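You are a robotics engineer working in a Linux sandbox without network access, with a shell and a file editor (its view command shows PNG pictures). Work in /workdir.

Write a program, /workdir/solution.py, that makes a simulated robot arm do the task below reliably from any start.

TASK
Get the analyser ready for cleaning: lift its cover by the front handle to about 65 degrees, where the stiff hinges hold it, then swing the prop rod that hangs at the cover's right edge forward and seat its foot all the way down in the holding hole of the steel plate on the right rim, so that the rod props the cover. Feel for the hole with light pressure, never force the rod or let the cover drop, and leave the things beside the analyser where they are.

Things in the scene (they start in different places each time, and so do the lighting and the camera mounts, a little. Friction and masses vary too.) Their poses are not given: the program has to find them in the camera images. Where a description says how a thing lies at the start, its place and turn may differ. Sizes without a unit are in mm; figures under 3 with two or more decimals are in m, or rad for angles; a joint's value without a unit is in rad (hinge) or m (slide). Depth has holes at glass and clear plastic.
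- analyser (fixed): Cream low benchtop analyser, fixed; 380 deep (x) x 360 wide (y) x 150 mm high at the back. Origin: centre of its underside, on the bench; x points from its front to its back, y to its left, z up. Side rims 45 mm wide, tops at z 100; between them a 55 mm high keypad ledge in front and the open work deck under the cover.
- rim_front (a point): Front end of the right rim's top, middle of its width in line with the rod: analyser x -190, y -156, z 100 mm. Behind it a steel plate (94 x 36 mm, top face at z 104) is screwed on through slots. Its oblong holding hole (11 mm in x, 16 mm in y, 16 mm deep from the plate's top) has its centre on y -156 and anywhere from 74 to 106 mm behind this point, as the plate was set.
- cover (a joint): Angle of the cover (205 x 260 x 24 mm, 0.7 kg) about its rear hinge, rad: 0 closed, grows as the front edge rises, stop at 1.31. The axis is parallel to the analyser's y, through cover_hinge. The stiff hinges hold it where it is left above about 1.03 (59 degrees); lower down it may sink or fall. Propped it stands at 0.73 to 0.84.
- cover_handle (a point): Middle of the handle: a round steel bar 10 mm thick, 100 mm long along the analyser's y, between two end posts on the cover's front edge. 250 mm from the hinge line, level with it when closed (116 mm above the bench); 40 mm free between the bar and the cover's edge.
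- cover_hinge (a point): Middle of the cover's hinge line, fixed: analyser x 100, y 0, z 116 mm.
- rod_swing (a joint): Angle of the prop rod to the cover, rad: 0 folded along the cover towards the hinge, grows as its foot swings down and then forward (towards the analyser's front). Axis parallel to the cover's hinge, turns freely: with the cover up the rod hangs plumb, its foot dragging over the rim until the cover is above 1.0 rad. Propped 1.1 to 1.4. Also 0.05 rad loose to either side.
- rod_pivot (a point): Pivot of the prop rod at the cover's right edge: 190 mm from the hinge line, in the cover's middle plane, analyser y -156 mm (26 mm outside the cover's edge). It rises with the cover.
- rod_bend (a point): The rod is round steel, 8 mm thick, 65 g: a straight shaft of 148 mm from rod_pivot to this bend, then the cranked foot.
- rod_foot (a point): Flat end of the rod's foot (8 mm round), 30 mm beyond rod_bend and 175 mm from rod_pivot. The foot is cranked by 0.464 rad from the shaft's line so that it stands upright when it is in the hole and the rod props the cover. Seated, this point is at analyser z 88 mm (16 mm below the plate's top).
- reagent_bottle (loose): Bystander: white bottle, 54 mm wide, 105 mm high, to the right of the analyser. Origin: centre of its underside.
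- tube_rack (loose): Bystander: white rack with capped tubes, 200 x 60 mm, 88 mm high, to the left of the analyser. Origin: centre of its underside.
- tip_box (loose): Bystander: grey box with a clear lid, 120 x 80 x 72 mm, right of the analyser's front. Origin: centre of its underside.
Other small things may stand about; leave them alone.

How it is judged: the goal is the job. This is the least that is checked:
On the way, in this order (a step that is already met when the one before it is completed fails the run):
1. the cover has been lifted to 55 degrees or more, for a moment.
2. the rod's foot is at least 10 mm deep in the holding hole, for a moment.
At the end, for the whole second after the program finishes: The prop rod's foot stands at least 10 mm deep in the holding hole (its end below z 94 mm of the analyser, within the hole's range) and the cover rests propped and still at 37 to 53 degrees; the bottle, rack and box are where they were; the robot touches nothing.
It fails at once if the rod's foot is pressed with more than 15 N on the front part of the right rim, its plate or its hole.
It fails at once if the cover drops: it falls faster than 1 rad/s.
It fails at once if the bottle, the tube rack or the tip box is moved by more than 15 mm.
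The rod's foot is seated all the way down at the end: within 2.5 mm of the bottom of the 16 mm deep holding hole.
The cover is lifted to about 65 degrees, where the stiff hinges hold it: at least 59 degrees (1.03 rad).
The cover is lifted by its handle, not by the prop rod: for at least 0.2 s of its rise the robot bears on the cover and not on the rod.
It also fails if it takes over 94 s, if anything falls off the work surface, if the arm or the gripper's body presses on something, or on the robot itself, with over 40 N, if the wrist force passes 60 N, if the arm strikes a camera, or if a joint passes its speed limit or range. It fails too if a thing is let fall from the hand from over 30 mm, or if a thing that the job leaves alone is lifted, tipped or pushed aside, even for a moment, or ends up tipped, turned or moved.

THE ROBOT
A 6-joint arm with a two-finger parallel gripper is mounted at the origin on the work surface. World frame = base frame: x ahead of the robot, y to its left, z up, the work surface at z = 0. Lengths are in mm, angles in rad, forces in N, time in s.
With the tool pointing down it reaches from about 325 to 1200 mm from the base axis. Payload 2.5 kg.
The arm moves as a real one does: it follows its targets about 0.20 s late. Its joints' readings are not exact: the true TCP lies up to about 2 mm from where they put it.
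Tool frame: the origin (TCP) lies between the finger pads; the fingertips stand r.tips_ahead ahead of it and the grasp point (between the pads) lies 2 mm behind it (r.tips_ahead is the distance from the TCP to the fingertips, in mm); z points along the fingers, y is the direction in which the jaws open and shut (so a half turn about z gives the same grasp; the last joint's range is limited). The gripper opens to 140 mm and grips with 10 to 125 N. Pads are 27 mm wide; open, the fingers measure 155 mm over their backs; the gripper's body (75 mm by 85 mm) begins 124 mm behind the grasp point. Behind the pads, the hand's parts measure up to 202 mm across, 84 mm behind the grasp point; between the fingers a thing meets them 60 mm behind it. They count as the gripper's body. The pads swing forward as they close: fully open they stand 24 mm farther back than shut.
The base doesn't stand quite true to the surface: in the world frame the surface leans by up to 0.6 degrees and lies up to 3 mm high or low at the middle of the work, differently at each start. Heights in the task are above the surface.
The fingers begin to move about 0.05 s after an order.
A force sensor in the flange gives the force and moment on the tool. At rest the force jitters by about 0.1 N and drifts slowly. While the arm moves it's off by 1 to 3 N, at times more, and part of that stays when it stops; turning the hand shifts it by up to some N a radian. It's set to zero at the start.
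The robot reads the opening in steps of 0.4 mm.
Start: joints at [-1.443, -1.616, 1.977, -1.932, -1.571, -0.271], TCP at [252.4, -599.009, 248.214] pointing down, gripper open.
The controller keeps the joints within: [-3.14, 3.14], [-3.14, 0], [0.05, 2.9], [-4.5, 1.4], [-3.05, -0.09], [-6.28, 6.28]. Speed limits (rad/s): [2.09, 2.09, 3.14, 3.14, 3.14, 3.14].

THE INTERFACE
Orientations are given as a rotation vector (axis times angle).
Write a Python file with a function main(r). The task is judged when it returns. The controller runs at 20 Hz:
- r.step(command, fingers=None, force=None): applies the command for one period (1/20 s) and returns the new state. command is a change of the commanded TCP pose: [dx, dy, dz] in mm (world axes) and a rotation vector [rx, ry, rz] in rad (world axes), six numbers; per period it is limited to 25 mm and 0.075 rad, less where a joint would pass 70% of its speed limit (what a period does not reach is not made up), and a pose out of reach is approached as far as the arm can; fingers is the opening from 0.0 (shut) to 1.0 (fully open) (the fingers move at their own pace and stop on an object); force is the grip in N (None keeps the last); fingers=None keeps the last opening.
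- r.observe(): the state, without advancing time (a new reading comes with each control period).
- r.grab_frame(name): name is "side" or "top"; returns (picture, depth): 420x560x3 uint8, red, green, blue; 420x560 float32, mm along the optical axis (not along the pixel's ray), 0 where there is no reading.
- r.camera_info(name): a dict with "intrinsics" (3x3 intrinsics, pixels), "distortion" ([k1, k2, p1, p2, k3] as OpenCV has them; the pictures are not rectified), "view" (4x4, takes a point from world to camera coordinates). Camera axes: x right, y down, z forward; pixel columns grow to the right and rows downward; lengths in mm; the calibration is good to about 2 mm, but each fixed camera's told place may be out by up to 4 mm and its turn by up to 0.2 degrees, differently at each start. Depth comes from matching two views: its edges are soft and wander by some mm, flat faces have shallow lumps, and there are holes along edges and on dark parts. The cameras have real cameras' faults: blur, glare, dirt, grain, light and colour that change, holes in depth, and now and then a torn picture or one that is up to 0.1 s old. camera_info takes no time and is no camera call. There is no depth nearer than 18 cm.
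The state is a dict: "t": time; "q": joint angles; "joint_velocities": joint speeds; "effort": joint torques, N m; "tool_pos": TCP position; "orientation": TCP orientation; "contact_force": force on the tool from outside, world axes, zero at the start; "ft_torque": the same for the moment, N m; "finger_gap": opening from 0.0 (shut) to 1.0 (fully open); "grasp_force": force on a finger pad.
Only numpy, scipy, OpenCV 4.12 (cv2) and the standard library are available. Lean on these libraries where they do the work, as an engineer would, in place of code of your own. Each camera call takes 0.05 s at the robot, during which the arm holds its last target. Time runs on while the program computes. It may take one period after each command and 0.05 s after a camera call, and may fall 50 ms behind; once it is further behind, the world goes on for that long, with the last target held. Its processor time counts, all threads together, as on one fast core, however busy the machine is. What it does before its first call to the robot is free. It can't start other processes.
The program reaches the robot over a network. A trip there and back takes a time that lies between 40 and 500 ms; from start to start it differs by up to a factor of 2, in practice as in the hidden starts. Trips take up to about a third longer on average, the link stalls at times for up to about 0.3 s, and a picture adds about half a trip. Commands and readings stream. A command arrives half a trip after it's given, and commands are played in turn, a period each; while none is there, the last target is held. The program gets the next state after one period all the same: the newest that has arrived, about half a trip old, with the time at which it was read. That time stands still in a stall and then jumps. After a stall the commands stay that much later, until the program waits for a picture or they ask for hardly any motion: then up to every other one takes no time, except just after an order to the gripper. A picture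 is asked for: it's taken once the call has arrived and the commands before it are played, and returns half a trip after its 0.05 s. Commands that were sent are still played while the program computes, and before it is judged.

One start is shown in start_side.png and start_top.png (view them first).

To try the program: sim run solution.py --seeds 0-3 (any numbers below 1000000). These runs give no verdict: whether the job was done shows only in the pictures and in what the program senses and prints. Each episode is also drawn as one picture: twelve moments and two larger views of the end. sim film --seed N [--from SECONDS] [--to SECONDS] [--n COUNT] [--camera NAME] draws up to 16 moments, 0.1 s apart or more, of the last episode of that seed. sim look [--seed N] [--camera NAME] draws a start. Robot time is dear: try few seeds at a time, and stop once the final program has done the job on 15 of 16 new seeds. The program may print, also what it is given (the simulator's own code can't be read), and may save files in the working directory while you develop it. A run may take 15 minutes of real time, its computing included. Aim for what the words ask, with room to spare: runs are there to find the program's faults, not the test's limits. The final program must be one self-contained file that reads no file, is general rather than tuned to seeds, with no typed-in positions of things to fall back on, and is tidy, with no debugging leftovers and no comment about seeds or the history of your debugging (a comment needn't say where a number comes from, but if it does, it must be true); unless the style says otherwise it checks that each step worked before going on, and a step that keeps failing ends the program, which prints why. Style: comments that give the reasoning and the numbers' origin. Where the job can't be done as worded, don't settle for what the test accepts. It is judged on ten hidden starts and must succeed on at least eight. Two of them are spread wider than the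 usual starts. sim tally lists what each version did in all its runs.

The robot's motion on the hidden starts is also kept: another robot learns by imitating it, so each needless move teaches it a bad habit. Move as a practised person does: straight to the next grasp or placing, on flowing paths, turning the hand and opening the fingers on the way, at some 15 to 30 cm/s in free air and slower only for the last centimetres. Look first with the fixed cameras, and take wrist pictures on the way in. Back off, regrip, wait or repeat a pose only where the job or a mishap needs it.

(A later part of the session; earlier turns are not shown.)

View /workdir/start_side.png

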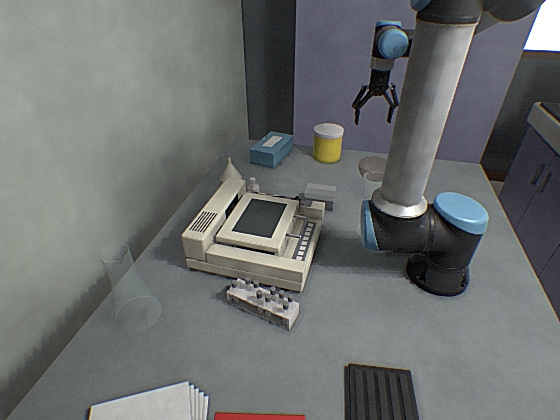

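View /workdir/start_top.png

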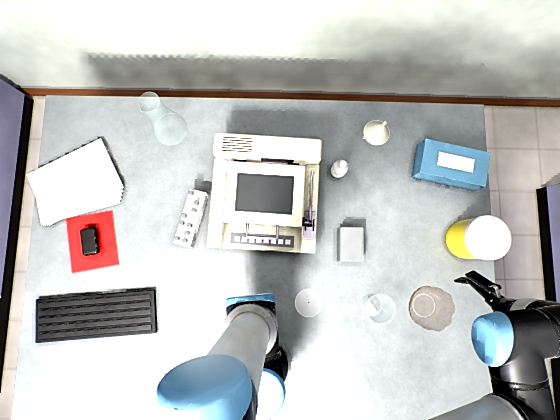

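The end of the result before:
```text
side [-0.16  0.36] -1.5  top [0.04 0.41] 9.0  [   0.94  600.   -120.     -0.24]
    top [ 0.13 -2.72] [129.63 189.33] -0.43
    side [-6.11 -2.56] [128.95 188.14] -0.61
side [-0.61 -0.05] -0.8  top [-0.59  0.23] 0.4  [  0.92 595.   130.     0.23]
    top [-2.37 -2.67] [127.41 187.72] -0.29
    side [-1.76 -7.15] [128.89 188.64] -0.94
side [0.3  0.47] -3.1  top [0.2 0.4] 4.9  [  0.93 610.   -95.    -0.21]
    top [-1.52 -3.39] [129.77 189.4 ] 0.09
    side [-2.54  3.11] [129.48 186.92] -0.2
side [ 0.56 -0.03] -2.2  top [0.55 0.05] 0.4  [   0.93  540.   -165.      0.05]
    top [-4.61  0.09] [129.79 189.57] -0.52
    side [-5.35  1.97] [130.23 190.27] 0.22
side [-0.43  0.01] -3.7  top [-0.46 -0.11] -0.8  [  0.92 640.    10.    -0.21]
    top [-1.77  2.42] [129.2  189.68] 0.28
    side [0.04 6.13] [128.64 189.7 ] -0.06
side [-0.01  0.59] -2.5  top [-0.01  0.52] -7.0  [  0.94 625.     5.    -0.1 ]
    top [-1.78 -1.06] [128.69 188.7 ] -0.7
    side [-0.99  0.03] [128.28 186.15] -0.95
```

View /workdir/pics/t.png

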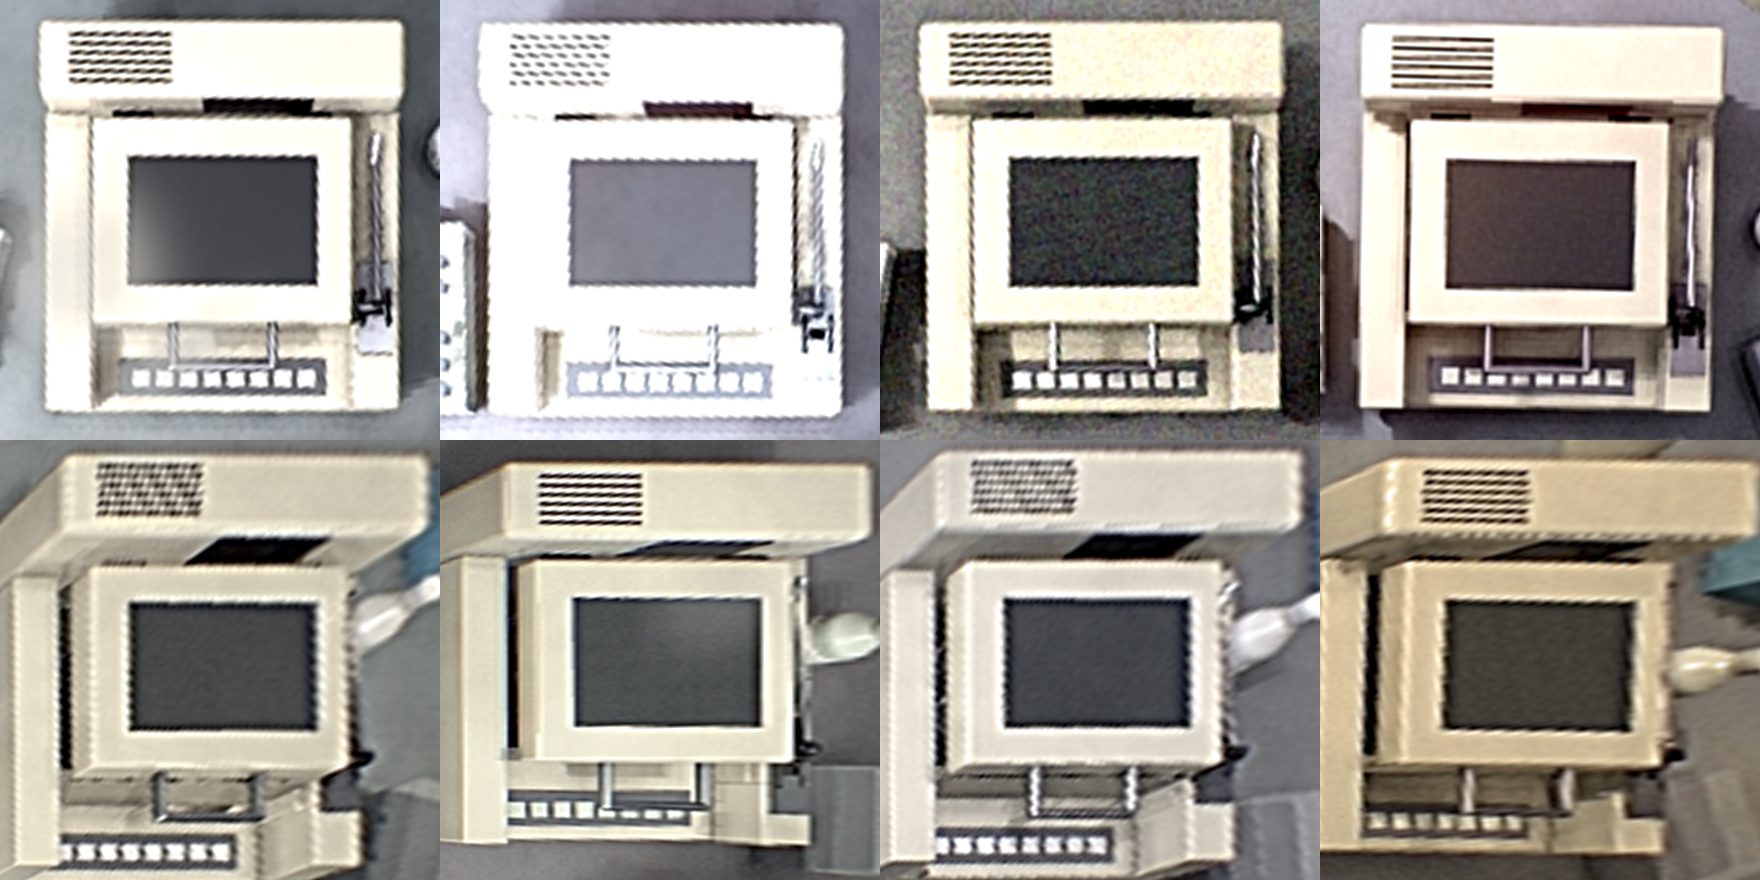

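```bash
cd /workdir; cat > base.py <<'E'
"""Lift the analyser's cover by its handle and prop it with the rod.

Units are mm, rad, N and s. Unless said otherwise, poses and forces are in the
analyser's frame (x to its back, y to its left, z up).
"""
import cv2
import numpy as np
from scipy.interpolate import BPoly
from scipy.ndimage import gaussian_filter1d
from scipy.optimize import least_squares
from scipy.spatial.transform import Rotation, Slerp

# Figures from the task's description.
PERIOD = 0.05
FULL_OPENING = 140.0
HINGE = np.array([100.0, 0.0, 116.0])
HANDLE_RADIUS = 250.0
HANDLE_THICKNESS = 10.0
PIVOT_RADIUS = 190.0
ROD_Y = -156.0
ROD_THICKNESS = 8.0
ROD_REACH = 175.0                       # pivot to the foot's end
CRANK = np.arcsin(30 * np.sin(0.464) / ROD_REACH)   # shaft against the line pivot-foot
PLATE_Z = 104.0
SEAT_Z = 88.0
HOLE_X_RANGE = (-116.0, -84.0)
HOLE_SIZE = (11.0, 16.0)
OPEN_ANGLE = np.radians(65)

# The cover's dark window, measured in rectified pictures: centred on the cover's top.
WINDOW_CENTRE = np.array([-2.5, 0.0, 128.5])
WINDOW_HALF = np.array([65.0, 95.0])

X, Y, Z = np.eye(3)


class Failure(Exception):
    """A step did not work; the message says why."""


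class Frame:
    """The analyser's pose in the world."""

    def __init__(self, origin, rotation):
        self.origin, self.rotation = np.asarray(origin, float), rotation

    def to_world(self, points):
        return points @ self.rotation.as_matrix().T + self.origin

    def from_world(self, points):
        return (points - self.origin) @ self.rotation.as_matrix()


# ---------------------------------------------------------------- seeing

class Picture:
    """One frame of a fixed camera, with its calibration."""

    def __init__(self, r, name):
        info = r.camera_info(name)
        self.matrix = np.asarray(info["intrinsics"], float)
        self.distortion = np.asarray(info["distortion"], float)
        self.view = np.asarray(info["view"], float)
        colour, self.depth = r.grab_frame(name)
        self.grey = colour.astype(np.float32).mean(axis=2)

    def cloud(self, stride):
        """World points of every stride-th pixel that has a depth."""
        rows, cols = np.nonzero(self.depth[::stride, ::stride])
        rows, cols = rows * stride, cols * stride
        pixels = np.c_[cols, rows].astype(np.float32)[:, None]
        rays = cv2.undistortPoints(pixels, self.matrix, self.distortion)[:, 0]
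        points = np.c_[rays, np.ones(len(rays))] * self.depth[rows, cols, None]
        return (points - self.view[:3, 3]) @ self.view[:3, :3]

    def sample(self, grid):
        """Grey values at a rows x columns x 3 grid of world points."""
        points = grid.reshape(-1, 3) @ self.view[:3, :3].T + self.view[:3, 3]
        pixels = cv2.projectPoints(points, np.zeros(3), np.zeros(3), self.matrix, self.distortion)[0]
        pixels = pixels.reshape(grid.shape[:2] + (2,)).astype(np.float32)
        return cv2.remap(self.grey, pixels, None, cv2.INTER_LINEAR)


def fit_bench(points):
    """The bench as z = a x + b y + c, from the points near z = 0 ahead of the robot."""
    near = (abs(points[:, 2]) < 30) & (points[:, 0] > 200) & (np.hypot(*points[:, :2].T) < 1000)
    points = points[near]
    design = np.c_[points[:, :2], np.ones(len(points))]
    keep = np.ones(len(points), bool)
    for band in (15, 8, 8):             # the depth's grain is about 3 mm
        plane = np.linalg.lstsq(design[keep], points[keep, 2], rcond=None)[0]
        keep = abs(design @ plane - points[:, 2]) < band
    return plane


def analyser_height(x, y):
    """Height of the closed analyser: ledge, rims, cover and rear housing."""
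    inside = (abs(x) < 190) & (abs(y) < 180)
    return inside * np.select([x > 112, abs(y) > 135, x > -105], [150, 100, 128], 55)


def match_outline(points, plane):
    """Rough (x, y, yaw) of the analyser, by matching its shape to a height map."""
    cell, corner, half = 8.0, np.array([50.0, -720.0]), 34
    heights = points[:, 2] - points[:, :2] @ plane[:2] - plane[2]
    chart = np.zeros((150, 180), np.float32)
    index = np.rint((points[:, :2] - corner) / cell).astype(int)
    keep = (index >= 0).all(1) & (index < chart.shape).all(1) & (heights < 200)   # higher: the arm
    chart[tuple(index[keep].T)] = heights[keep]
    u, v = np.mgrid[-half:half + 1, -half:half + 1] * cell
    matches = []
    for yaw in np.radians(np.arange(-50, 51, 2)):       # its front faces the robot
        c, s = np.cos(yaw), np.sin(yaw)
        shape = analyser_height(c * u + s * v, c * v - s * u).astype(np.float32)
        _, score, _, at = cv2.minMaxLoc(cv2.matchTemplate(chart, shape, cv2.TM_CCOEFF_NORMED))
        matches.append((score, *(corner + (np.array(at[::-1]) + half) * cell), yaw))
    score, *pose = max(matches)
    return np.array(pose) if score > 0.7 else None      # a true match scores about 0.9


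def frame_on_bench(pose, slope):
    """The frame of an analyser at (x, y, yaw) on a bench of the given slope.

    Its height is taken as 0: the task puts the bench within 3 mm of that, whereas
    the top camera's depth was seen to be up to 9 mm out. Touch corrects it later.
    """
    lean = Rotation.from_rotvec([slope[1], -slope[0], 0.0])
    return Frame([pose[0], pose[1], 0.0], lean * Rotation.from_rotvec(pose[2] * Z))


def fit_window(picture, pose, slope):
    """Refine (x, y, yaw) on the window's four edges; None if they don't show."""
    along = np.linspace(-0.85, 0.85, 30)[:, None]
    edge, outward = [], []
    for axis, other in ((0, 1), (1, 0)):
        for sign in (-1, 1):
            normal = sign * np.eye(3)[axis]
            edge.append(WINDOW_CENTRE + normal * WINDOW_HALF[axis]
                        + along * np.eye(3)[other] * WINDOW_HALF[other])
            outward.append(np.tile(normal, (len(along), 1)))
    edge, outward = np.vstack(edge), np.vstack(outward)

    def misfit(p, found):               # p[3] lets glare shrink the window evenly
        return ((frame_on_bench(p, slope).from_world(found) - edge) * outward).sum(1) - p[3]

    for reach, pitch in ((22.0, 1.0), (8.0, 0.25)):
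        offsets = np.arange(-reach, reach + pitch, pitch)
        lines = frame_on_bench(pose, slope).to_world(edge[:, None] + outward[:, None] * offsets[:, None])
        rise = gaussian_filter1d(picture.sample(lines), 2.0 / pitch, axis=1, order=1, mode="nearest")
        found = lines[np.arange(len(lines)), rise.argmax(axis=1)]
        fit = least_squares(misfit, np.r_[pose, 0.0], args=(found,), loss="soft_l1",
                            x_scale=[1, 1, 0.01, 1])
        pose = fit.x[:3]
    return pose if np.mean(abs(fit.fun) < 2.0) > 0.8 else None


def locate_analyser(r):
    """The analyser's frame, and the frame in which each camera sees it.

    The cameras' mounting errors are independent, so their answers are averaged. The
    side camera counts less along y, where its slanting view mixes up place and height.
    """
    for _ in range(4):                  # a torn picture is simply taken again
        top, side = Picture(r, "top"), Picture(r, "side")
        plane = fit_bench(top.cloud(4))
        slope = (plane[:2] + fit_bench(side.cloud(4))[:2]) / 2
        rough = match_outline(top.cloud(1), plane)
        if rough is None:
            continue
        from_top, from_side = fit_window(top, rough, slope), fit_window(side, rough, slope)
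        if from_top is not None and from_side is not None:
            pose = from_top + np.array([0.5, 0.35, 0.35]) * (from_side - from_top)
            seen = {"top": frame_on_bench(from_top, slope), "side": frame_on_bench(from_side, slope)}
            return frame_on_bench(pose, slope), seen
    raise Failure("the analyser was not found in the pictures")


# ---------------------------------------------------------------- the mechanism

# Fingers down, jaws closing along the analyser's x: across both the handle and the rod.
HAND_DOWN = Rotation.from_matrix(np.c_[-Y, -X, -Z])
# For the rod the hand points in from the right, 35 degrees below level: steep enough to
# pass well over the bottle and the box, flat enough to clear the rod's pivot.
HAND_SIDEWAYS = Rotation.from_rotvec(np.radians(55) * X) * HAND_DOWN
# The rod is held low on its shaft, so that play in the grip hardly moves the foot.
ROD_GRIP_AT = 118.0


def on_cover(radius, angle, y=0.0):
    """A point of the cover's middle plane, at that distance from the hinge line."""
    return HINGE + [-radius * np.cos(angle), y, radius * np.sin(angle)]


def hand_on_rod(x, z):
    """The hand's pose that holds the rod with its foot at (x, z).

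    Cover and rod form a two-link chain, so the foot's place fixes both angles.
    """
    ahead, up = HINGE[0] - x, z - HINGE[2]
    span = np.hypot(ahead, up)
    angle = np.arctan2(up, ahead) + np.arccos(
        (PIVOT_RADIUS ** 2 + span ** 2 - ROD_REACH ** 2) / (2 * PIVOT_RADIUS * span))
    pivot = on_cover(PIVOT_RADIUS, angle, ROD_Y)
    swing = Rotation.from_rotvec((np.arctan2(pivot[0] - x, pivot[2] - z) + CRANK) * Y)
    return pivot + swing.apply(-ROD_GRIP_AT * Z), swing * HAND_SIDEWAYS


def hanging_foot():
    """(x, z) of the foot when the rod hangs plumb from the open cover."""
    pivot = on_cover(PIVOT_RADIUS, OPEN_ANGLE)
    return pivot[[0, 2]] + ROD_REACH * np.array([np.sin(CRANK), -np.cos(CRANK)])


# ---------------------------------------------------------------- moving

def bezier(*controls):
    """Closely spaced points on a Bezier curve."""
    return BPoly(np.array(controls, float)[:, None], [0, 1])(np.linspace(0, 1, 80))


def turning(start, end, begin=0.0, finish=1.0):
    """Orientations for a bezier() path: a smooth turn within that share of the path."""
    share = np.clip((np.linspace(0, 1, 80) - begin) / (finish - begin), 0, 1)
    return Slerp([0, 1], Rotation.concatenate([start, end]))(share ** 2 * (3 - 2 * share))


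class Arm:
    """The robot, commanded and read in the analyser's frame."""

    def __init__(self, r, frame):
        self.r, self.frame = r, frame
        self.state = r.observe()
        self.target = self.position
        self.turn = frame.rotation.inv() * Rotation.from_rotvec(self.state["orientation"])

    @property
    def position(self):
        return self.frame.from_world(np.asarray(self.state["tool_pos"]))

    @property
    def force(self):
        return self.frame.rotation.apply(self.state["contact_force"], inverse=True)

    @property
    def opening(self):
        return self.state["finger_gap"] * FULL_OPENING

    def step(self, target=None, turn=None, opening=None, grip=None):
        """One period towards the pose; what is left out stays as it is."""
        target = self.target if target is None else target
        turn = self.turn if turn is None else turn
        change = self.frame.rotation.apply([target - self.target, (turn * self.turn.inv()).as_rotvec()])
        fingers = None if opening is None else opening / FULL_OPENING
        self.state = self.r.step(change.ravel(), fingers=fingers, force=grip)
        self.target, self.turn = target, turn

    def hold(self, seconds):
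        """Stand still and return the mean force."""
        forces = []
        for _ in range(round(seconds / PERIOD)):
            self.step()
            forces.append(self.force)
        return np.mean(forces, axis=0)

    def follow(self, points, turns, speed, acceleration=500.0, opening=None, watch=None):
        """Run along a path from rest to rest; watch() is called after every period."""
        # A radian counts as 250 mm, which keeps the joints far below their speed limits.
        turned = (turns[1:] * turns[:-1].inv()).magnitude()
        lengths = np.maximum(np.linalg.norm(np.diff(points, axis=0), axis=1), 250 * turned)
        way = np.r_[0, np.cumsum(lengths)]
        ramp = 1.5 * speed / acceleration / PERIOD
        count = int(max(way[-1] / speed / PERIOD, ramp) + ramp) + 1
        ticks = np.arange(count) + 0.5
        pace = np.sin(np.pi / 2 * np.minimum(1, np.minimum(ticks, count - ticks) / ramp)) ** 2
        stations = np.minimum(np.cumsum(pace) / pace.sum(), 1) * way[-1]
        targets = np.column_stack([np.interp(stations, way, axis) for axis in points.T])
        for target, turn in zip(targets, Slerp(way, turns)(stations)):
            self.step(target, turn, opening)
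            opening = None
            if watch:
                watch()
E
cat > exp1.py <<'E'
def main(r):
    frame,seen=locate_analyser(r); L['frame']=(frame.origin,frame.rotation.as_rotvec()); L['seen']={k:(f.origin,f.rotation.as_rotvec()) for k,f in seen.items()}
    arm=Arm(r,frame); r.arm=arm
    g=on_cover(250,0)-7*Z
    s=arm.target
    r.mark('go')
    arm.follow(bezier(s,(s+g)/2*[1,1,0]+[60,0,s[2]+20],g+190*Z,g+100*Z,g),turning(arm.turn,HAND_DOWN,0,.7),280,opening=34)
    r.mark('close');arm.hold(.4)
    arm.step(opening=0,grip=20);arm.hold(1.2)
    r.mark('lift')
    arm.follow(np.array([on_cover(250,a)-7*Z for a in np.linspace(0,OPEN_ANGLE,80)]),turning(HAND_DOWN,HAND_DOWN),130,250)
    arm.hold(.5);r.mark('open');arm.step(opening=44);arm.hold(.5)
    p,q=hand_on_rod(*hanging_foot());s=arm.target;back=-q.apply(Z)
    r.mark('torod')
    arm.follow(bezier(s,s+90*Z,s+[0,-120,110],p+back*230,p+back*110,p),turning(arm.turn,q,.15,.8),250)
    r.mark('grab');arm.hold(.3)
    for n in('top','side')*3: r.grab_frame(n)
    arm.hold(.2);arm.step(opening=0,grip=15);arm.hold(1.5)
    r.mark('swing')
    f=hanging_foot()
    P=[hand_on_rod(*k) for k in bezier(f,f+[-40,3],[-50,118],[-66,113])]
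    arm.follow(np.array([k[0] for k in P]),Rotation.concatenate([k[1] for k in P]),80,200)
    arm.hold(.8)
    r.mark('radial')
    t0=arm.target.copy();n=arm.turn.apply(Y)
    for k in np.r_[np.linspace(0,3,15),np.linspace(3,-3,30),np.linspace(-3,0,15)]: arm.step(t0+n*k)
    arm.hold(.6);f0=arm.hold(.2)
    r.mark('down');z=113
    while z>97 and arm.force[2]-f0[2]<5:
        z-=.15;arm.step(*hand_on_rod(-66,z))
    r.mark('hold');arm.hold(1.5)
    r.mark('up')
    for i in range(25): z+=.15;arm.step(*hand_on_rod(-66,z))
    arm.hold(.5)
E
cat > wrap.py <<'E'

import pickle as _p
L={'rows':[],'marks':[],'pics':[]}
class _R:
    def __init__(s,r): s.r=r;s.tips_ahead=r.tips_ahead;s.arm=None;s.cmd=np.array(r.observe()['tool_pos'])
    def observe(s): return s.r.observe()
    def camera_info(s,n): return s.r.camera_info(n)
    def grab_frame(s,n):
        f=s.r.grab_frame(n);L['pics'].append((n,s.r.observe()['t'],f));return f
    def mark(s,m): L['marks'].append((len(L['rows']),m))
    def step(s,c,fingers=None,force=None):
        st=s.r.step(c,fingers=fingers,force=force);s.cmd=s.cmd+c[:3];L['rows'].append((s.cmd,st));return st
_main=main
def main(r):
    R=_R(r);L['info']={n:r.camera_info(n) for n in('top','side')}
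    k=int(abs(L['info']['top']['view'][0][3])*1000)%100000
    def tr(name):
        f=globals()[name]
        def g(*a,**kw):
            R.mark(name);t=r.observe()['t'];o=f(*a,**kw)
            if name=='locate_analyser':
                L['frame']=(o[0].origin,o[0].rotation.as_rotvec()); L['seen']={k:(f.origin,f.rotation.as_rotvec()) for k,f in o[1].items()}
            return o
        globals()[name]=g
    for n in globals().get('TRACE',[]): tr(n)
    try: _main(R)
    finally:
        print('LOG',k);_p.dump(L,open('/workdir/data/l%d.pkl'%k,'wb'))
E
cat > run.sh <<'E'
#!/bin/bash
# usage: run.sh seeds files...
s=$1; shift; cat "$@" wrap.py > dev.py; sim run dev.py --seeds $s | tee out.txt
awk '/^seed/{s=$2+0} /LOG/{system("mv data/l"$2".pkl data/r"s".pkl")}' out.txt
E
chmod +x run.sh
cat > kin.py <<'E'
import numpy as np
from scipy.spatial.transform import Rotation
DH=[(0,180.7,np.pi/2),(-612.7,0,0),(-571.55,0,0),(0,174.15,np.pi/2),(0,119.85,-np.pi/2),(0,116.55+226.1,0)]
def fk(q):
    T=np.diag([-1.,-1,1,1]);Ts=[T]
    for t,(a,d,al) in zip(q,DH):
        c,s,ca,sa=np.cos(t),np.sin(t),np.cos(al),np.sin(al)
        T=T@np.array([[c,-s*ca,s*sa,a*c],[s,c*ca,-c*sa,a*s],[0,sa,ca,d],[0,0,0,1]]);Ts.append(T)
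    return Ts
def ik(q,p,R):
    for _ in range(4):
        Ts=fk(q);T=Ts[-1];e=np.r_[p-T[:3,3],(R*Rotation.from_matrix(T[:3,:3]).inv()).as_rotvec()]
        J=np.array([np.r_[np.cross(t[:3,2],T[:3,3]-t[:3,3]),t[:3,2]] for t in Ts[:6]]).T
        q=q+np.linalg.solve(J,e)
    return q
class Fake:
    def __init__(s):
        s.q=np.array([-1.443,-1.6163,1.9774,-1.9319,-1.5708,-.271]);T=fk(s.q)[-1];s.p=T[:3,3];s.R=Rotation.from_matrix(T[:3,:3]);s.Q=[s.q];s.P=[];s.C=[]
    def observe(s): return dict(t=len(s.Q)*.05,tool_pos=s.p,orientation=s.R.as_rotvec(),contact_force=np.zeros(3),finger_gap=.06,grasp_force=20)
    def step(s,c,fingers=None,force=None):
        s.p=s.p+c[:3];s.R=Rotation.from_rotvec(c[3:])*s.R;s.q=ik(s.q,s.p,s.R);s.Q.append(s.q);s.P.append(s.p);s.C.append(c);return s.observe()
    def mark(s,m):pass
    def grab_frame(s,n):pass
E
cat > t.py <<'E'
import time,lib
from kin import *
exec(open('base.py').read());exec(open('exp1.py').read());L={}
np.set_printoptions(precision=2,suppress=True,linewidth=200)
for i in range(6):
  d=lib.load(i)
  for j in range(3):
    class R:
        camera_info=lambda s,n:d[n+'_info']
        grab_frame=lambda s,n:d[n][j]
    t=time.process_time()
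    try: f,s=locate_analyser(R());print(i,[np.r_[k.origin[:2],np.degrees(k.rotation.as_rotvec())] for k in s.values()],round(time.process_time()-t,2))
    except Failure as e: print(i,e)
print(Fake().observe())
for x in(510,680):
 for y in(-220,220):
  for a in(-.35,.35):
    locate_analyser=lambda r:(frame_on_bench([x,y,a],[0,0]),{})
    r=Fake();main(r);Q=np.array(r.Q);print(x,y,a,Q.min(0),Q.max(0),abs(np.diff(Q,axis=0)).max(0)*20,len(Q)/20)
E
python3 t.py
```

```text
0 [array([ 601.54, -121.88,    0.39,    0.14,  -14.01]), array([ 595.49, -120.01,    0.39,    0.14,  -13.79])] 0.36
0 [array([ 601.5 , -121.87,    0.4 ,    0.15,  -14.01]), array([ 595.44, -119.96,    0.4 ,    0.15,  -13.8 ])] 0.44
0 [array([ 601.51, -121.89,    0.4 ,    0.15,  -14.03]), array([ 595.47, -120.  ,    0.4 ,    0.15,  -13.79])] 0.4
1 [array([594.21, 127.67,   0.18,   0.58,  12.84]), array([595.77, 123.91,   0.18,   0.58,  12.86])] 0.42
1 [array([594.19, 127.63,   0.16,   0.6 ,  12.83]), array([595.74, 123.86,   0.16,   0.6 ,  12.84])] 0.42
1 [array([594.25, 127.69,   0.19,   0.57,  12.85]), array([595.81, 123.92,   0.19,   0.57,  12.86])] 0.43
2 [array([610.73, -97.44,   0.49,  -0.21, -11.7 ]), array([610.95, -90.3 ,   0.49,  -0.21, -11.62])] 0.5
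2 [array([610.82, -97.44,   0.5 ,  -0.24, -11.67]), array([611.02, -90.28,   0.5 ,  -0.24, -11.61])] 0.5
2 [array([610.79, -97.34,   0.52,  -0.24, -11.69]), array([611.03, -90.24,   0.52,  -0.24, -11.6 ])] 0.47
3 [array([ 539.01, -164.8 ,    0.01,   -0.57,    2.61]), array([ 537.99, -161.99,    0.01,   -0.57,    2.25])] 0.34
3 [array([ 538.97, -164.84,    0.01,   -0.54,    2.61]), array([ 537.95, -162.09,    0.01,   -0.54,    2.26])] 0.41
3 [array([ 539.03, -164.8 ,    0.01,   -0.58,    2.6 ]), array([ 538.02, -161.99,    0.02,   -0.58,    2.28])] 0.44
4 [array([639.9 ,  11.67,  -0.09,   0.45, -12.22]), array([642.39,  15.76,  -0.09,   0.45, -11.99])] 0.35
4 [array([639.93,  11.63,  -0.1 ,   0.43, -12.21]), array([642.44,  15.83,  -0.1 ,   0.43, -11.96])] 0.42
4 [array([639.94,  11.72,  -0.06,   0.43, -12.2 ]), array([642.46,  15.84,  -0.06,   0.43, -11.86])] 0.42
5 [array([625.49,   5.17,   0.58,   0.02,  -6.27]), array([626.21,   6.72,   0.58,   0.02,  -6.07])] 0.4
5 [array([625.48,   5.16,   0.58,   0.03,  -6.26]), array([626.19,   6.74,   0.58,   0.03,  -6.05])] 0.51
5 [array([625.47,   5.19,   0.59,   0.03,  -6.25]), array([626.19,   6.78,   0.59,   0.03,  -6.05])] 0.41
{'t': 0.05, 'tool_pos': array([ 252.6 , -599.37,  248.19]), 'orientation': array([ 0.62, -3.08,  0.  ]), 'contact_force': array([0., 0., 0.]), 'finger_gap': 0.06, 'grasp_force': 20}
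510 -220 -0.35 [-1.44 -2.07  1.69 -2.1  -1.57 -1.2 ] [-0.73 -1.25  2.52 -1.11 -1.05 -0.23] [0.74 0.69 0.41 0.61 0.58 0.8 ] 28.55
510 -220 0.35 [-1.44 -1.95  1.2  -2.16 -1.57 -1.42] [-0.74 -0.96  2.44 -0.88 -1.34 -0.25] [0.32 0.87 0.75 0.86 0.26 0.94] 28.6
510 220 -0.35 [-1.44 -2.25  1.94 -2.16 -1.57 -0.98] [ 0.24 -1.62  2.48 -1.21 -0.8   0.59] [1.35 0.55 0.39 0.72 0.89 1.55] 30.0
510 220 0.35 [-1.44 -2.23  1.77 -2.1  -1.57 -1.17] [ 0.09 -1.31  2.52 -1.15 -1.01 -0.23] [0.82 0.68 0.37 0.6  0.63 0.88] 29.65
680 -220 -0.35 [-1.44 -1.78  1.52 -2.21 -1.57 -1.05] [-0.56 -1.11  2.28 -1.15 -0.91 -0.14] [0.66 0.59 0.36 0.65 0.71 0.79] 28.8
680 -220 0.35 [-1.44 -1.72  0.78 -2.21 -1.57 -1.34] [-0.57 -0.72  2.21 -0.73 -1.23 -0.21] [0.45 0.88 0.93 1.04 0.37 0.84] 28.75
680 220 -0.35 [-1.44 -2.01  1.71 -2.21 -1.57 -0.67] [ 0.17 -1.5   2.27 -1.52 -0.67  0.52] [0.94 0.44 0.48 0.72 0.96 1.15] 30.15
680 220 0.35 [-1.44 -1.98  1.45 -2.21 -1.57 -1.08] [ 0.06 -1.07  2.28 -1.11 -0.94 -0.15] [0.62 0.61 0.39 0.68 0.67 0.75] 29.8
```

```bash
cd /workdir; ./run.sh 0 base.py exp1.py; cat > show.py <<'E'
import pickle,sys,numpy as np
from scipy.spatial.transform import Rotation as Ro
np.set_printoptions(precision=2,suppress=True,linewidth=200,floatmode='fixed',sign=' ')
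L=pickle.load(open(f'data/r{sys.argv[1]}.pkl','rb'));o,R=L['frame'];R=Ro.from_rotvec(R).inv()
st=int(sys.argv[2]);a=float(sys.argv[3]) if len(sys.argv)>3 else 0;b=float(sys.argv[4]) if len(sys.argv)>4 else 999
for i,(c,s) in enumerate(L['rows']):
    if not a<=s['t']<=b: continue
    for k,m in L['marks']:
        if k==i: print('--',m)
    if i%st==0: print('%.2f'%s['t'],R.apply(s['tool_pos']-o),'e',R.apply(c-s['tool_pos']),'F',R.apply(s['contact_force']),'M',R.apply(s['ft_torque']),'%.1f %.0f'%(s['finger_gap']*140,s['grasp_force']))
E
python3 show.py 0 3
```

```text
seed 0: stopped at 7.31 s: the force at the wrist passed 60 N (7.31 s, 0.07 s of it while the program computed)
  peaks (forces smoothed over 0.04 s; joint_speed as a share of its limit): {'wrist_N': 60.09, 'joint_speed': 0.34}
  printed:
    LOG 61306
seed 0 drawn, picture: /workdir/pics/film_7_0.png
1 run
-- go
0.35 [-221.64 -545.48  251.02] e [ 0.01  0.04 -0.00] F [ 0.02  0.22  0.04] M [ 0.00 -0.00  0.01] 140.0 0
0.51 [-221.60 -545.44  251.01] e [ 0.76  2.29  0.17] F [-0.08 -0.08 -0.59] M [-0.01 -0.00  0.00] 117.7 0
0.66 [-221.27 -544.46  251.10] e [  3.71  10.89   0.80] F [-0.19 -0.32 -0.15] M [-0.05  0.01 -0.00] 80.3 0
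0.81 [-219.44 -539.16  251.46] e [  8.39  25.59   1.93] F [-0.83 -0.89 -0.29] M [-0.07  0.04 -0.00] 42.5 0
0.96 [-215.81 -528.35  252.27] e [ 13.87  45.28   3.40] F [-0.87 -1.34 -0.64] M [-0.13  0.05  0.00] 33.8 0
1.10 [-209.67 -509.41  253.72] e [ 17.80  64.23   4.74] F [-0.40 -0.83 -0.73] M [-0.11  0.05 -0.01] 33.8 0
1.26 [-200.16 -477.49  256.21] e [ 17.58  72.55   5.04] F [-0.49 -0.62  0.04] M [-0.08 -0.00 -0.01] 33.8 0
1.41 [-190.39 -440.50  258.98] e [ 15.86  76.11   4.77] F [-0.49  0.99 -0.81] M [-0.00 -0.01  0.01] 33.8 0
1.55 [-181.75 -403.15  261.58] e [ 14.12  79.53   4.21] F [-0.15  0.63 -0.25] M [-0.00 -0.00 -0.01] 33.8 0
1.71 [-173.29 -360.48  264.09] e [ 11.46  77.83   3.08] F [ 0.95  0.30 -0.46] M [-0.01 -0.02 -0.00] 33.8 0
1.85 [-166.78 -321.97  265.93] e [  9.70  80.46   1.68] F [ 1.69 -0.25 -0.74] M [-0.01 -0.06  0.00] 33.8 0
2.01 [-160.69 -278.72  267.26] e [ 7.33 78.44 -0.56] F [ 1.26 -0.54 -0.08] M [ 0.00 -0.01  0.00] 33.8 0
2.16 [-156.01 -237.56  267.44] e [ 5.39 78.50 -3.59] F [ 0.94 -0.03 -0.82] M [-0.02 -0.05 -0.00] 33.8 0
2.31 [-152.31 -196.36  266.21] e [ 3.45 78.24 -8.17] F [ 2.06  0.59  1.18] M [-0.00 -0.09 -0.00] 33.8 0
2.46 [-149.60 -155.25  262.88] e [  1.48  77.11 -15.43] F [ 2.13 -0.29 -0.72] M [-0.02 -0.09 -0.00] 33.8 0
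2.61 [-147.94 -114.52  256.24] e [ -0.40  73.15 -27.54] F [ 3.02 -1.08 -0.20] M [-0.01 -0.12  0.00] 33.8 0
2.76 [-147.24  -75.28  244.25] e [ -1.96  61.02 -46.06] F [ 4.28  1.15 -0.78] M [ 0.01 -0.12  0.01] 33.8 0
2.91 [-147.38  -40.73  223.46] e [ -2.43  37.94 -60.67] F [ 4.54 -0.81  0.42] M [ 0.05 -0.14 -0.01] 33.8 0
3.06 [-148.16  -16.84  193.11] e [ -1.83  16.57 -58.74] F [ 4.59  0.41  0.78] M [ 0.13 -0.15  0.00] 33.8 0
3.21 [-149.00   -5.40  160.71] e [ -1.01   5.40 -43.60] F [ 3.46 -1.20 -0.67] M [ 0.03 -0.12 -0.00] 33.8 0
3.35 [-149.61   -1.53  135.92] e [ -0.41   1.54 -25.88] F [ 3.50 -2.01 -0.45] M [-0.03 -0.13 -0.02] 33.8 0
3.51 [-149.92   -0.34  118.77] e [-0.10  0.35 -9.78] F [ 3.62 -0.13 -1.26] M [-0.02 -0.12 -0.00] 33.8 0
-- close
3.66 [-150.09   -0.04  111.63] e [ 0.07  0.05 -2.63] F [ 3.66 -1.42 -1.18] M [-0.04 -0.14 -0.01] 33.8 0
3.81 [-150.04   -0.01  109.59] e [ 0.02  0.02 -0.60] F [ 3.60 -1.22 -0.87] M [-0.05 -0.14 -0.01] 33.8 0
3.96 [-150.02   -0.00  109.14] e [-0.00  0.01 -0.15] F [ 3.56 -1.15 -0.16] M [-0.05 -0.12 -0.01] 33.8 0
4.10 [-150.00    0.00  109.04] e [-0.01  0.01 -0.04] F [ 3.35 -1.09 -0.23] M [-0.04 -0.13 -0.01] 24.1 0
4.26 [-149.34   -0.03  109.43] e [-0.67  0.04 -0.43] F [11.25  0.28 -2.65] M [ 0.39 -2.57  0.14] 8.6 25
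4.41 [-149.35   -0.03  109.42] e [-0.67  0.04 -0.43] F [11.09  0.49 -2.31] M [ 0.37 -2.55  0.14] 8.6 25
4.55 [-149.38   -0.03  109.40] e [-0.64  0.04 -0.40] F [10.93  0.46 -2.22] M [ 0.37 -2.54  0.14] 8.6 25
4.71 [-149.37   -0.02  109.40] e [-0.65  0.03 -0.41] F [10.90  0.32 -2.32] M [ 0.37 -2.53  0.14] 8.6 25
4.86 [-149.34   -0.03  109.41] e [-0.67  0.04 -0.42] F [10.80  0.32 -2.49] M [ 0.35 -2.53  0.13] 8.6 25
5.01 [-149.38   -0.03  109.40] e [-0.64  0.04 -0.40] F [10.96  0.30 -2.41] M [ 0.36 -2.53  0.15] 8.6 25
5.15 [-149.38   -0.03  109.39] e [-0.64  0.03 -0.40] F [10.81  0.35 -2.41] M [ 0.37 -2.54  0.16] 8.6 25
-- lift
5.30 [-149.36   -0.04  109.41] e [-0.65  0.05  0.14] F [10.97  0.48 -2.51] M [ 0.35 -2.54  0.14] 8.6 25
5.46 [-149.36   -0.04  109.49] e [-0.62  0.05  3.82] F [13.27 -0.67 -6.16] M [ 0.16 -3.35  0.15] 8.6 25
5.61 [-149.43   -0.00  110.73] e [-0.23  0.01 11.58] F [13.22 -0.14 -6.24] M [ 0.14 -3.30  0.15] 8.6 25
5.76 [-149.41    0.02  115.41] e [ 0.94 -0.01 21.32] F [13.62 -0.63 -7.01] M [ 0.11 -3.25  0.15] 8.6 25
5.90 [-149.02   -0.00  124.32] e [  3.22   0.01  30.40] F [12.50 -2.00 -7.01] M [ 0.05 -2.82  0.14] 8.6 25
6.06 [-147.61    0.03  139.27] e [ 6.04 -0.02 34.14] F [11.28 -0.34 -8.61] M [ 0.05 -2.35  0.15] 8.6 25
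6.20 [-145.11    0.04  155.51] e [ 9.19 -0.04 36.21] F [ 8.58 -1.03 -7.58] M [ 0.02 -1.47  0.15] 8.6 25
6.36 [-140.83    0.07  174.58] e [11.92 -0.06 34.96] F [ 4.72 -1.32 -6.57] M [ 0.01 -0.29  0.15] 8.6 25
6.51 [-135.34    0.08  192.59] e [14.81 -0.07 34.19] F [-0.85 -1.82 -6.08] M [-0.03  1.08  0.14] 8.6 24
6.66 [-128.59    0.12  210.09] e [17.73 -0.12 33.23] F [-4.60  0.00 -2.75] M [ 0.04  3.07  0.13] 8.6 25
6.81 [-120.49    0.13  227.08] e [20.53 -0.12 31.99] F [-13.25  -1.06   1.79] M [ 0.11  5.73  0.13] 8.6 25
6.95 [-111.64    0.15  242.69] e [23.76 -0.14 31.25] F [-23.17  -0.29   9.81] M [ 0.32  8.86  0.10] 8.6 26
7.11 [-100.40    0.15  259.49] e [25.70 -0.14 28.35] F [-35.12   2.01  20.88] M [  0.77  12.86   0.09] 8.6 27
7.26 [-88.35   0.13 274.82] e [27.86 -0.12 25.87] F [-44.58   3.57  32.61] M [  1.32  16.24   0.07] 8.6 29
```

```bash
cd /workdir; python3 - <<'E'
s=open('base.py').read()
a=s.index("# For the rod the hand points in");b=s.index("# The rod is held low")
s=s[:a]+'''# The hand works pointing in from the right, leaning this far from upright: steep enough
# to pass well over the bottle and the box, flat enough to clear the rod's pivot.
LEAN = np.radians(50)
HAND_SIDEWAYS = Rotation.from_rotvec(LEAN * X) * HAND_DOWN
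'''+s[b:]
a=s.index("    def follow(")
s=s[:a]+'''    def follow(self, points, turns, speed, opening=None):
        """Run along a path through free air; the fingers are set on the way."""
        rest = self.force
        for target, turn in paced(points, turns, speed, 600.0):
            self.step(target, turn, opening)
            opening = None
            if np.linalg.norm(self.force - rest) > 20:      # well above the sensor's wander
                raise Failure("the hand bumped into something on its way")

    def give(self, offset, nominal, direction, rest):
        """Next offset from the nominal point, along direction, that unloads the hand.

        A held part pushes the arm's servos aside, so the measured position already shows
        where it wants the hand; the force adds what the fingers flex. Both come from the
        same reading, so unlike a plain force loop this stays steady over a slow link.
        """
        wanted = (self.position - nominal + (self.force - rest) / HAND_STIFFNESS) @ direction
        return offset + 0.5 * (wanted - offset)
'''
s=s.replace('''class Arm:''','''def paced(points, turns, speed, acceleration):
    """One pose per period along a path, from rest to rest with smooth ramps."""
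    # A radian counts as 250 mm, which keeps the joints far below their speed limits.
    turned = (turns[1:] * turns[:-1].inv()).magnitude()
    lengths = np.maximum(np.linalg.norm(np.diff(points, axis=0), axis=1), 250 * turned)
    way = np.r_[0, np.cumsum(lengths)]
    ramp = 1.5 * speed / acceleration / PERIOD
    count = int(max(way[-1] / speed / PERIOD, ramp) + ramp) + 1
    ticks = np.arange(count) + 0.5
    pace = np.sin(np.pi / 2 * np.minimum(1, np.minimum(ticks, count - ticks) / ramp)) ** 2
    stations = np.minimum(np.cumsum(pace) / pace.sum(), 1) * way[-1]
    targets = np.column_stack([np.interp(stations, way, axis) for axis in points.T])
    return zip(targets, Slerp(way, turns)(stations))


HAND_STIFFNESS = 25.0


class Arm:''')
open('base.py','w').write(s)
s=open('kin.py').read()
s=s.replace("    return Ts\n","    Ts[-1]=Ts[-1]@np.array([[0,-1,0,0],[1,0,0,0],[0,0,1,0],[0,0,0,1.]])\n    return Ts\n")
open('kin.py','w').write(s)
E
cat > exp1.py <<'E'
def main(r):
    frame,seen=locate_analyser(r); L['frame']=(frame.origin,frame.rotation.as_rotvec()); L['seen']={k:(f.origin,f.rotation.as_rotvec()) for k,f in seen.items()}
    arm=Arm(r,frame); r.arm=arm
    q=HAND_SIDEWAYS;back=-q.apply(Z)
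    g=on_cover(250,0)-8*back
    s=arm.target
    r.mark('go')
    arm.follow(bezier(s,(s+g+200*back)/2+30*Z,g+200*back+20*Z,g+100*back,g),turning(arm.turn,q,0,.75),280,opening=34)
    r.mark('close');arm.hold(.2);rest=arm.hold(.15)
    arm.step(opening=0,grip=10);o=0
    for i in range(24):
        o=arm.give(o,g,-X,rest);arm.step(g-o*X,grip=30 if i==10 else None)
    o0=o
    r.mark('lift')
    sw=Rotation.from_rotvec(np.linspace(0,OPEN_ANGLE,80)[:,None]*Y)
    P=list(paced(HINGE+sw.apply(g-HINGE),sw*q,130,250))
    def out(p):
        v=(p-HINGE)*[1,0,1];return v/np.linalg.norm(v)
    for p,t in P+P[-1:]*16:
        d=out(arm.position);o=arm.give(o,HINGE+250*d,d,rest);arm.step(p+o*out(p),t)
    e=np.array([-o0,0,(o-o0*np.cos(OPEN_ANGLE))/np.sin(OPEN_ANGLE)]);print('e',e)
    r.mark('open');arm.step(opening=36);arm.hold(.3)
    p,q=hand_on_rod(*hanging_foot());p=p+e;s=arm.target;b0=-arm.turn.apply(Z)
    r.mark('torod')
    arm.follow(bezier(s,s+70*b0,s+70*b0-150*Y,p+back*190,p+back*90,p),turning(arm.turn,q,.15,.85),250)
    r.mark('grab');arm.hold(.3)
    for n in('top','side')*3: r.grab_frame(n)
    arm.hold(.2);arm.step(opening=0,grip=10);arm.hold(1.5)
    r.mark('swing')
    f=hanging_foot()
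    P=[hand_on_rod(*k) for k in bezier(f,f+[-40,3],[-50,118],[-66,111])]
    arm.follow(np.array([k[0] for k in P])+e,Rotation.concatenate([k[1] for k in P]),80)
    arm.hold(.8)
    r.mark('radial')
    t0=arm.target.copy();n=arm.turn.apply(Y)
    for k in np.r_[np.linspace(0,2,12),np.linspace(2,-2,24),np.linspace(-2,0,12)]: arm.step(t0+n*k)
    arm.hold(.6);f0=arm.hold(.2)
    r.mark('down');z=111
    def go(x,z):
        p,q=hand_on_rod(x,z);arm.step(p+e,q)
    while z>97 and arm.force[2]-f0[2]<7:
        z-=.1;go(-66,z)
    r.mark('hold');arm.hold(1.)
    r.mark('up')
    for i in range(25): z+=.15;go(-66,z)
    arm.hold(.5)
E
sed -i 's/^for i in range(6)/for i in range(0)/' t.py; python3 t.py | grep -v '^e'
```

```text
{'t': 0.05, 'tool_pos': array([ 252.6 , -599.37,  248.19]), 'orientation': array([-1.74, -2.62,  0.  ]), 'contact_force': array([0., 0., 0.]), 'finger_gap': 0.06, 'grasp_force': 20}
510 -220 -0.35 [-1.61 -1.87  1.42 -1.93 -1.57 -2.8 ] [-0.94 -1.13  2.37 -0.61 -1.08 -0.27] [0.37 0.45 0.72 0.74 0.49 1.3 ] 29.3
510 -220 0.35 [-1.45 -1.67  1.06 -1.93 -1.69 -3.08] [-0.67 -0.93  2.01 -0.51 -1.23 -0.27] [0.3  0.34 0.74 0.64 0.45 1.15] 29.8
510 220 -0.35 [-1.67 -2.58  1.94 -1.93 -1.57 -2.48] [-0.43 -1.52  2.8  -0.79 -0.72 -0.27] [1.12 0.58 0.68 1.55 0.53 1.47] 30.0
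510 220 0.35 [-1.44 -2.03  1.49 -1.93 -1.57 -2.77] [-0.17 -1.18  2.43 -0.63 -1.04 -0.26] [0.65 0.4  0.71 0.76 0.4  1.12] 30.2
680 -220 -0.35 [-1.44 -1.79  1.1  -1.93 -1.57 -2.57] [-0.79 -0.93  2.2  -0.51 -0.93 -0.26] [0.41 0.31 0.82 0.93 0.49 1.17] 29.4
680 -220 0.35 [-1.44 -1.63  0.44 -1.93 -1.59 -2.96] [-0.57 -0.58  1.98 -0.27 -1.16 -0.25] [0.32 0.47 1.1  0.86 0.47 1.09] 29.9
680 220 -0.35 [-1.44 -2.28  1.64 -2.55 -1.57 -2.11] [-0.33 -1.26  2.58 -0.78 -0.69 -0.25] [0.67 0.57 0.73 1.38 0.42 0.95] 30.1
680 220 0.35 [-1.44 -1.91  1.04 -1.93 -1.57 -2.64] [-0.14 -0.89  2.21 -0.48 -0.97 -0.24] [0.53 0.31 0.83 0.91 0.42 0.98] 30.3
```

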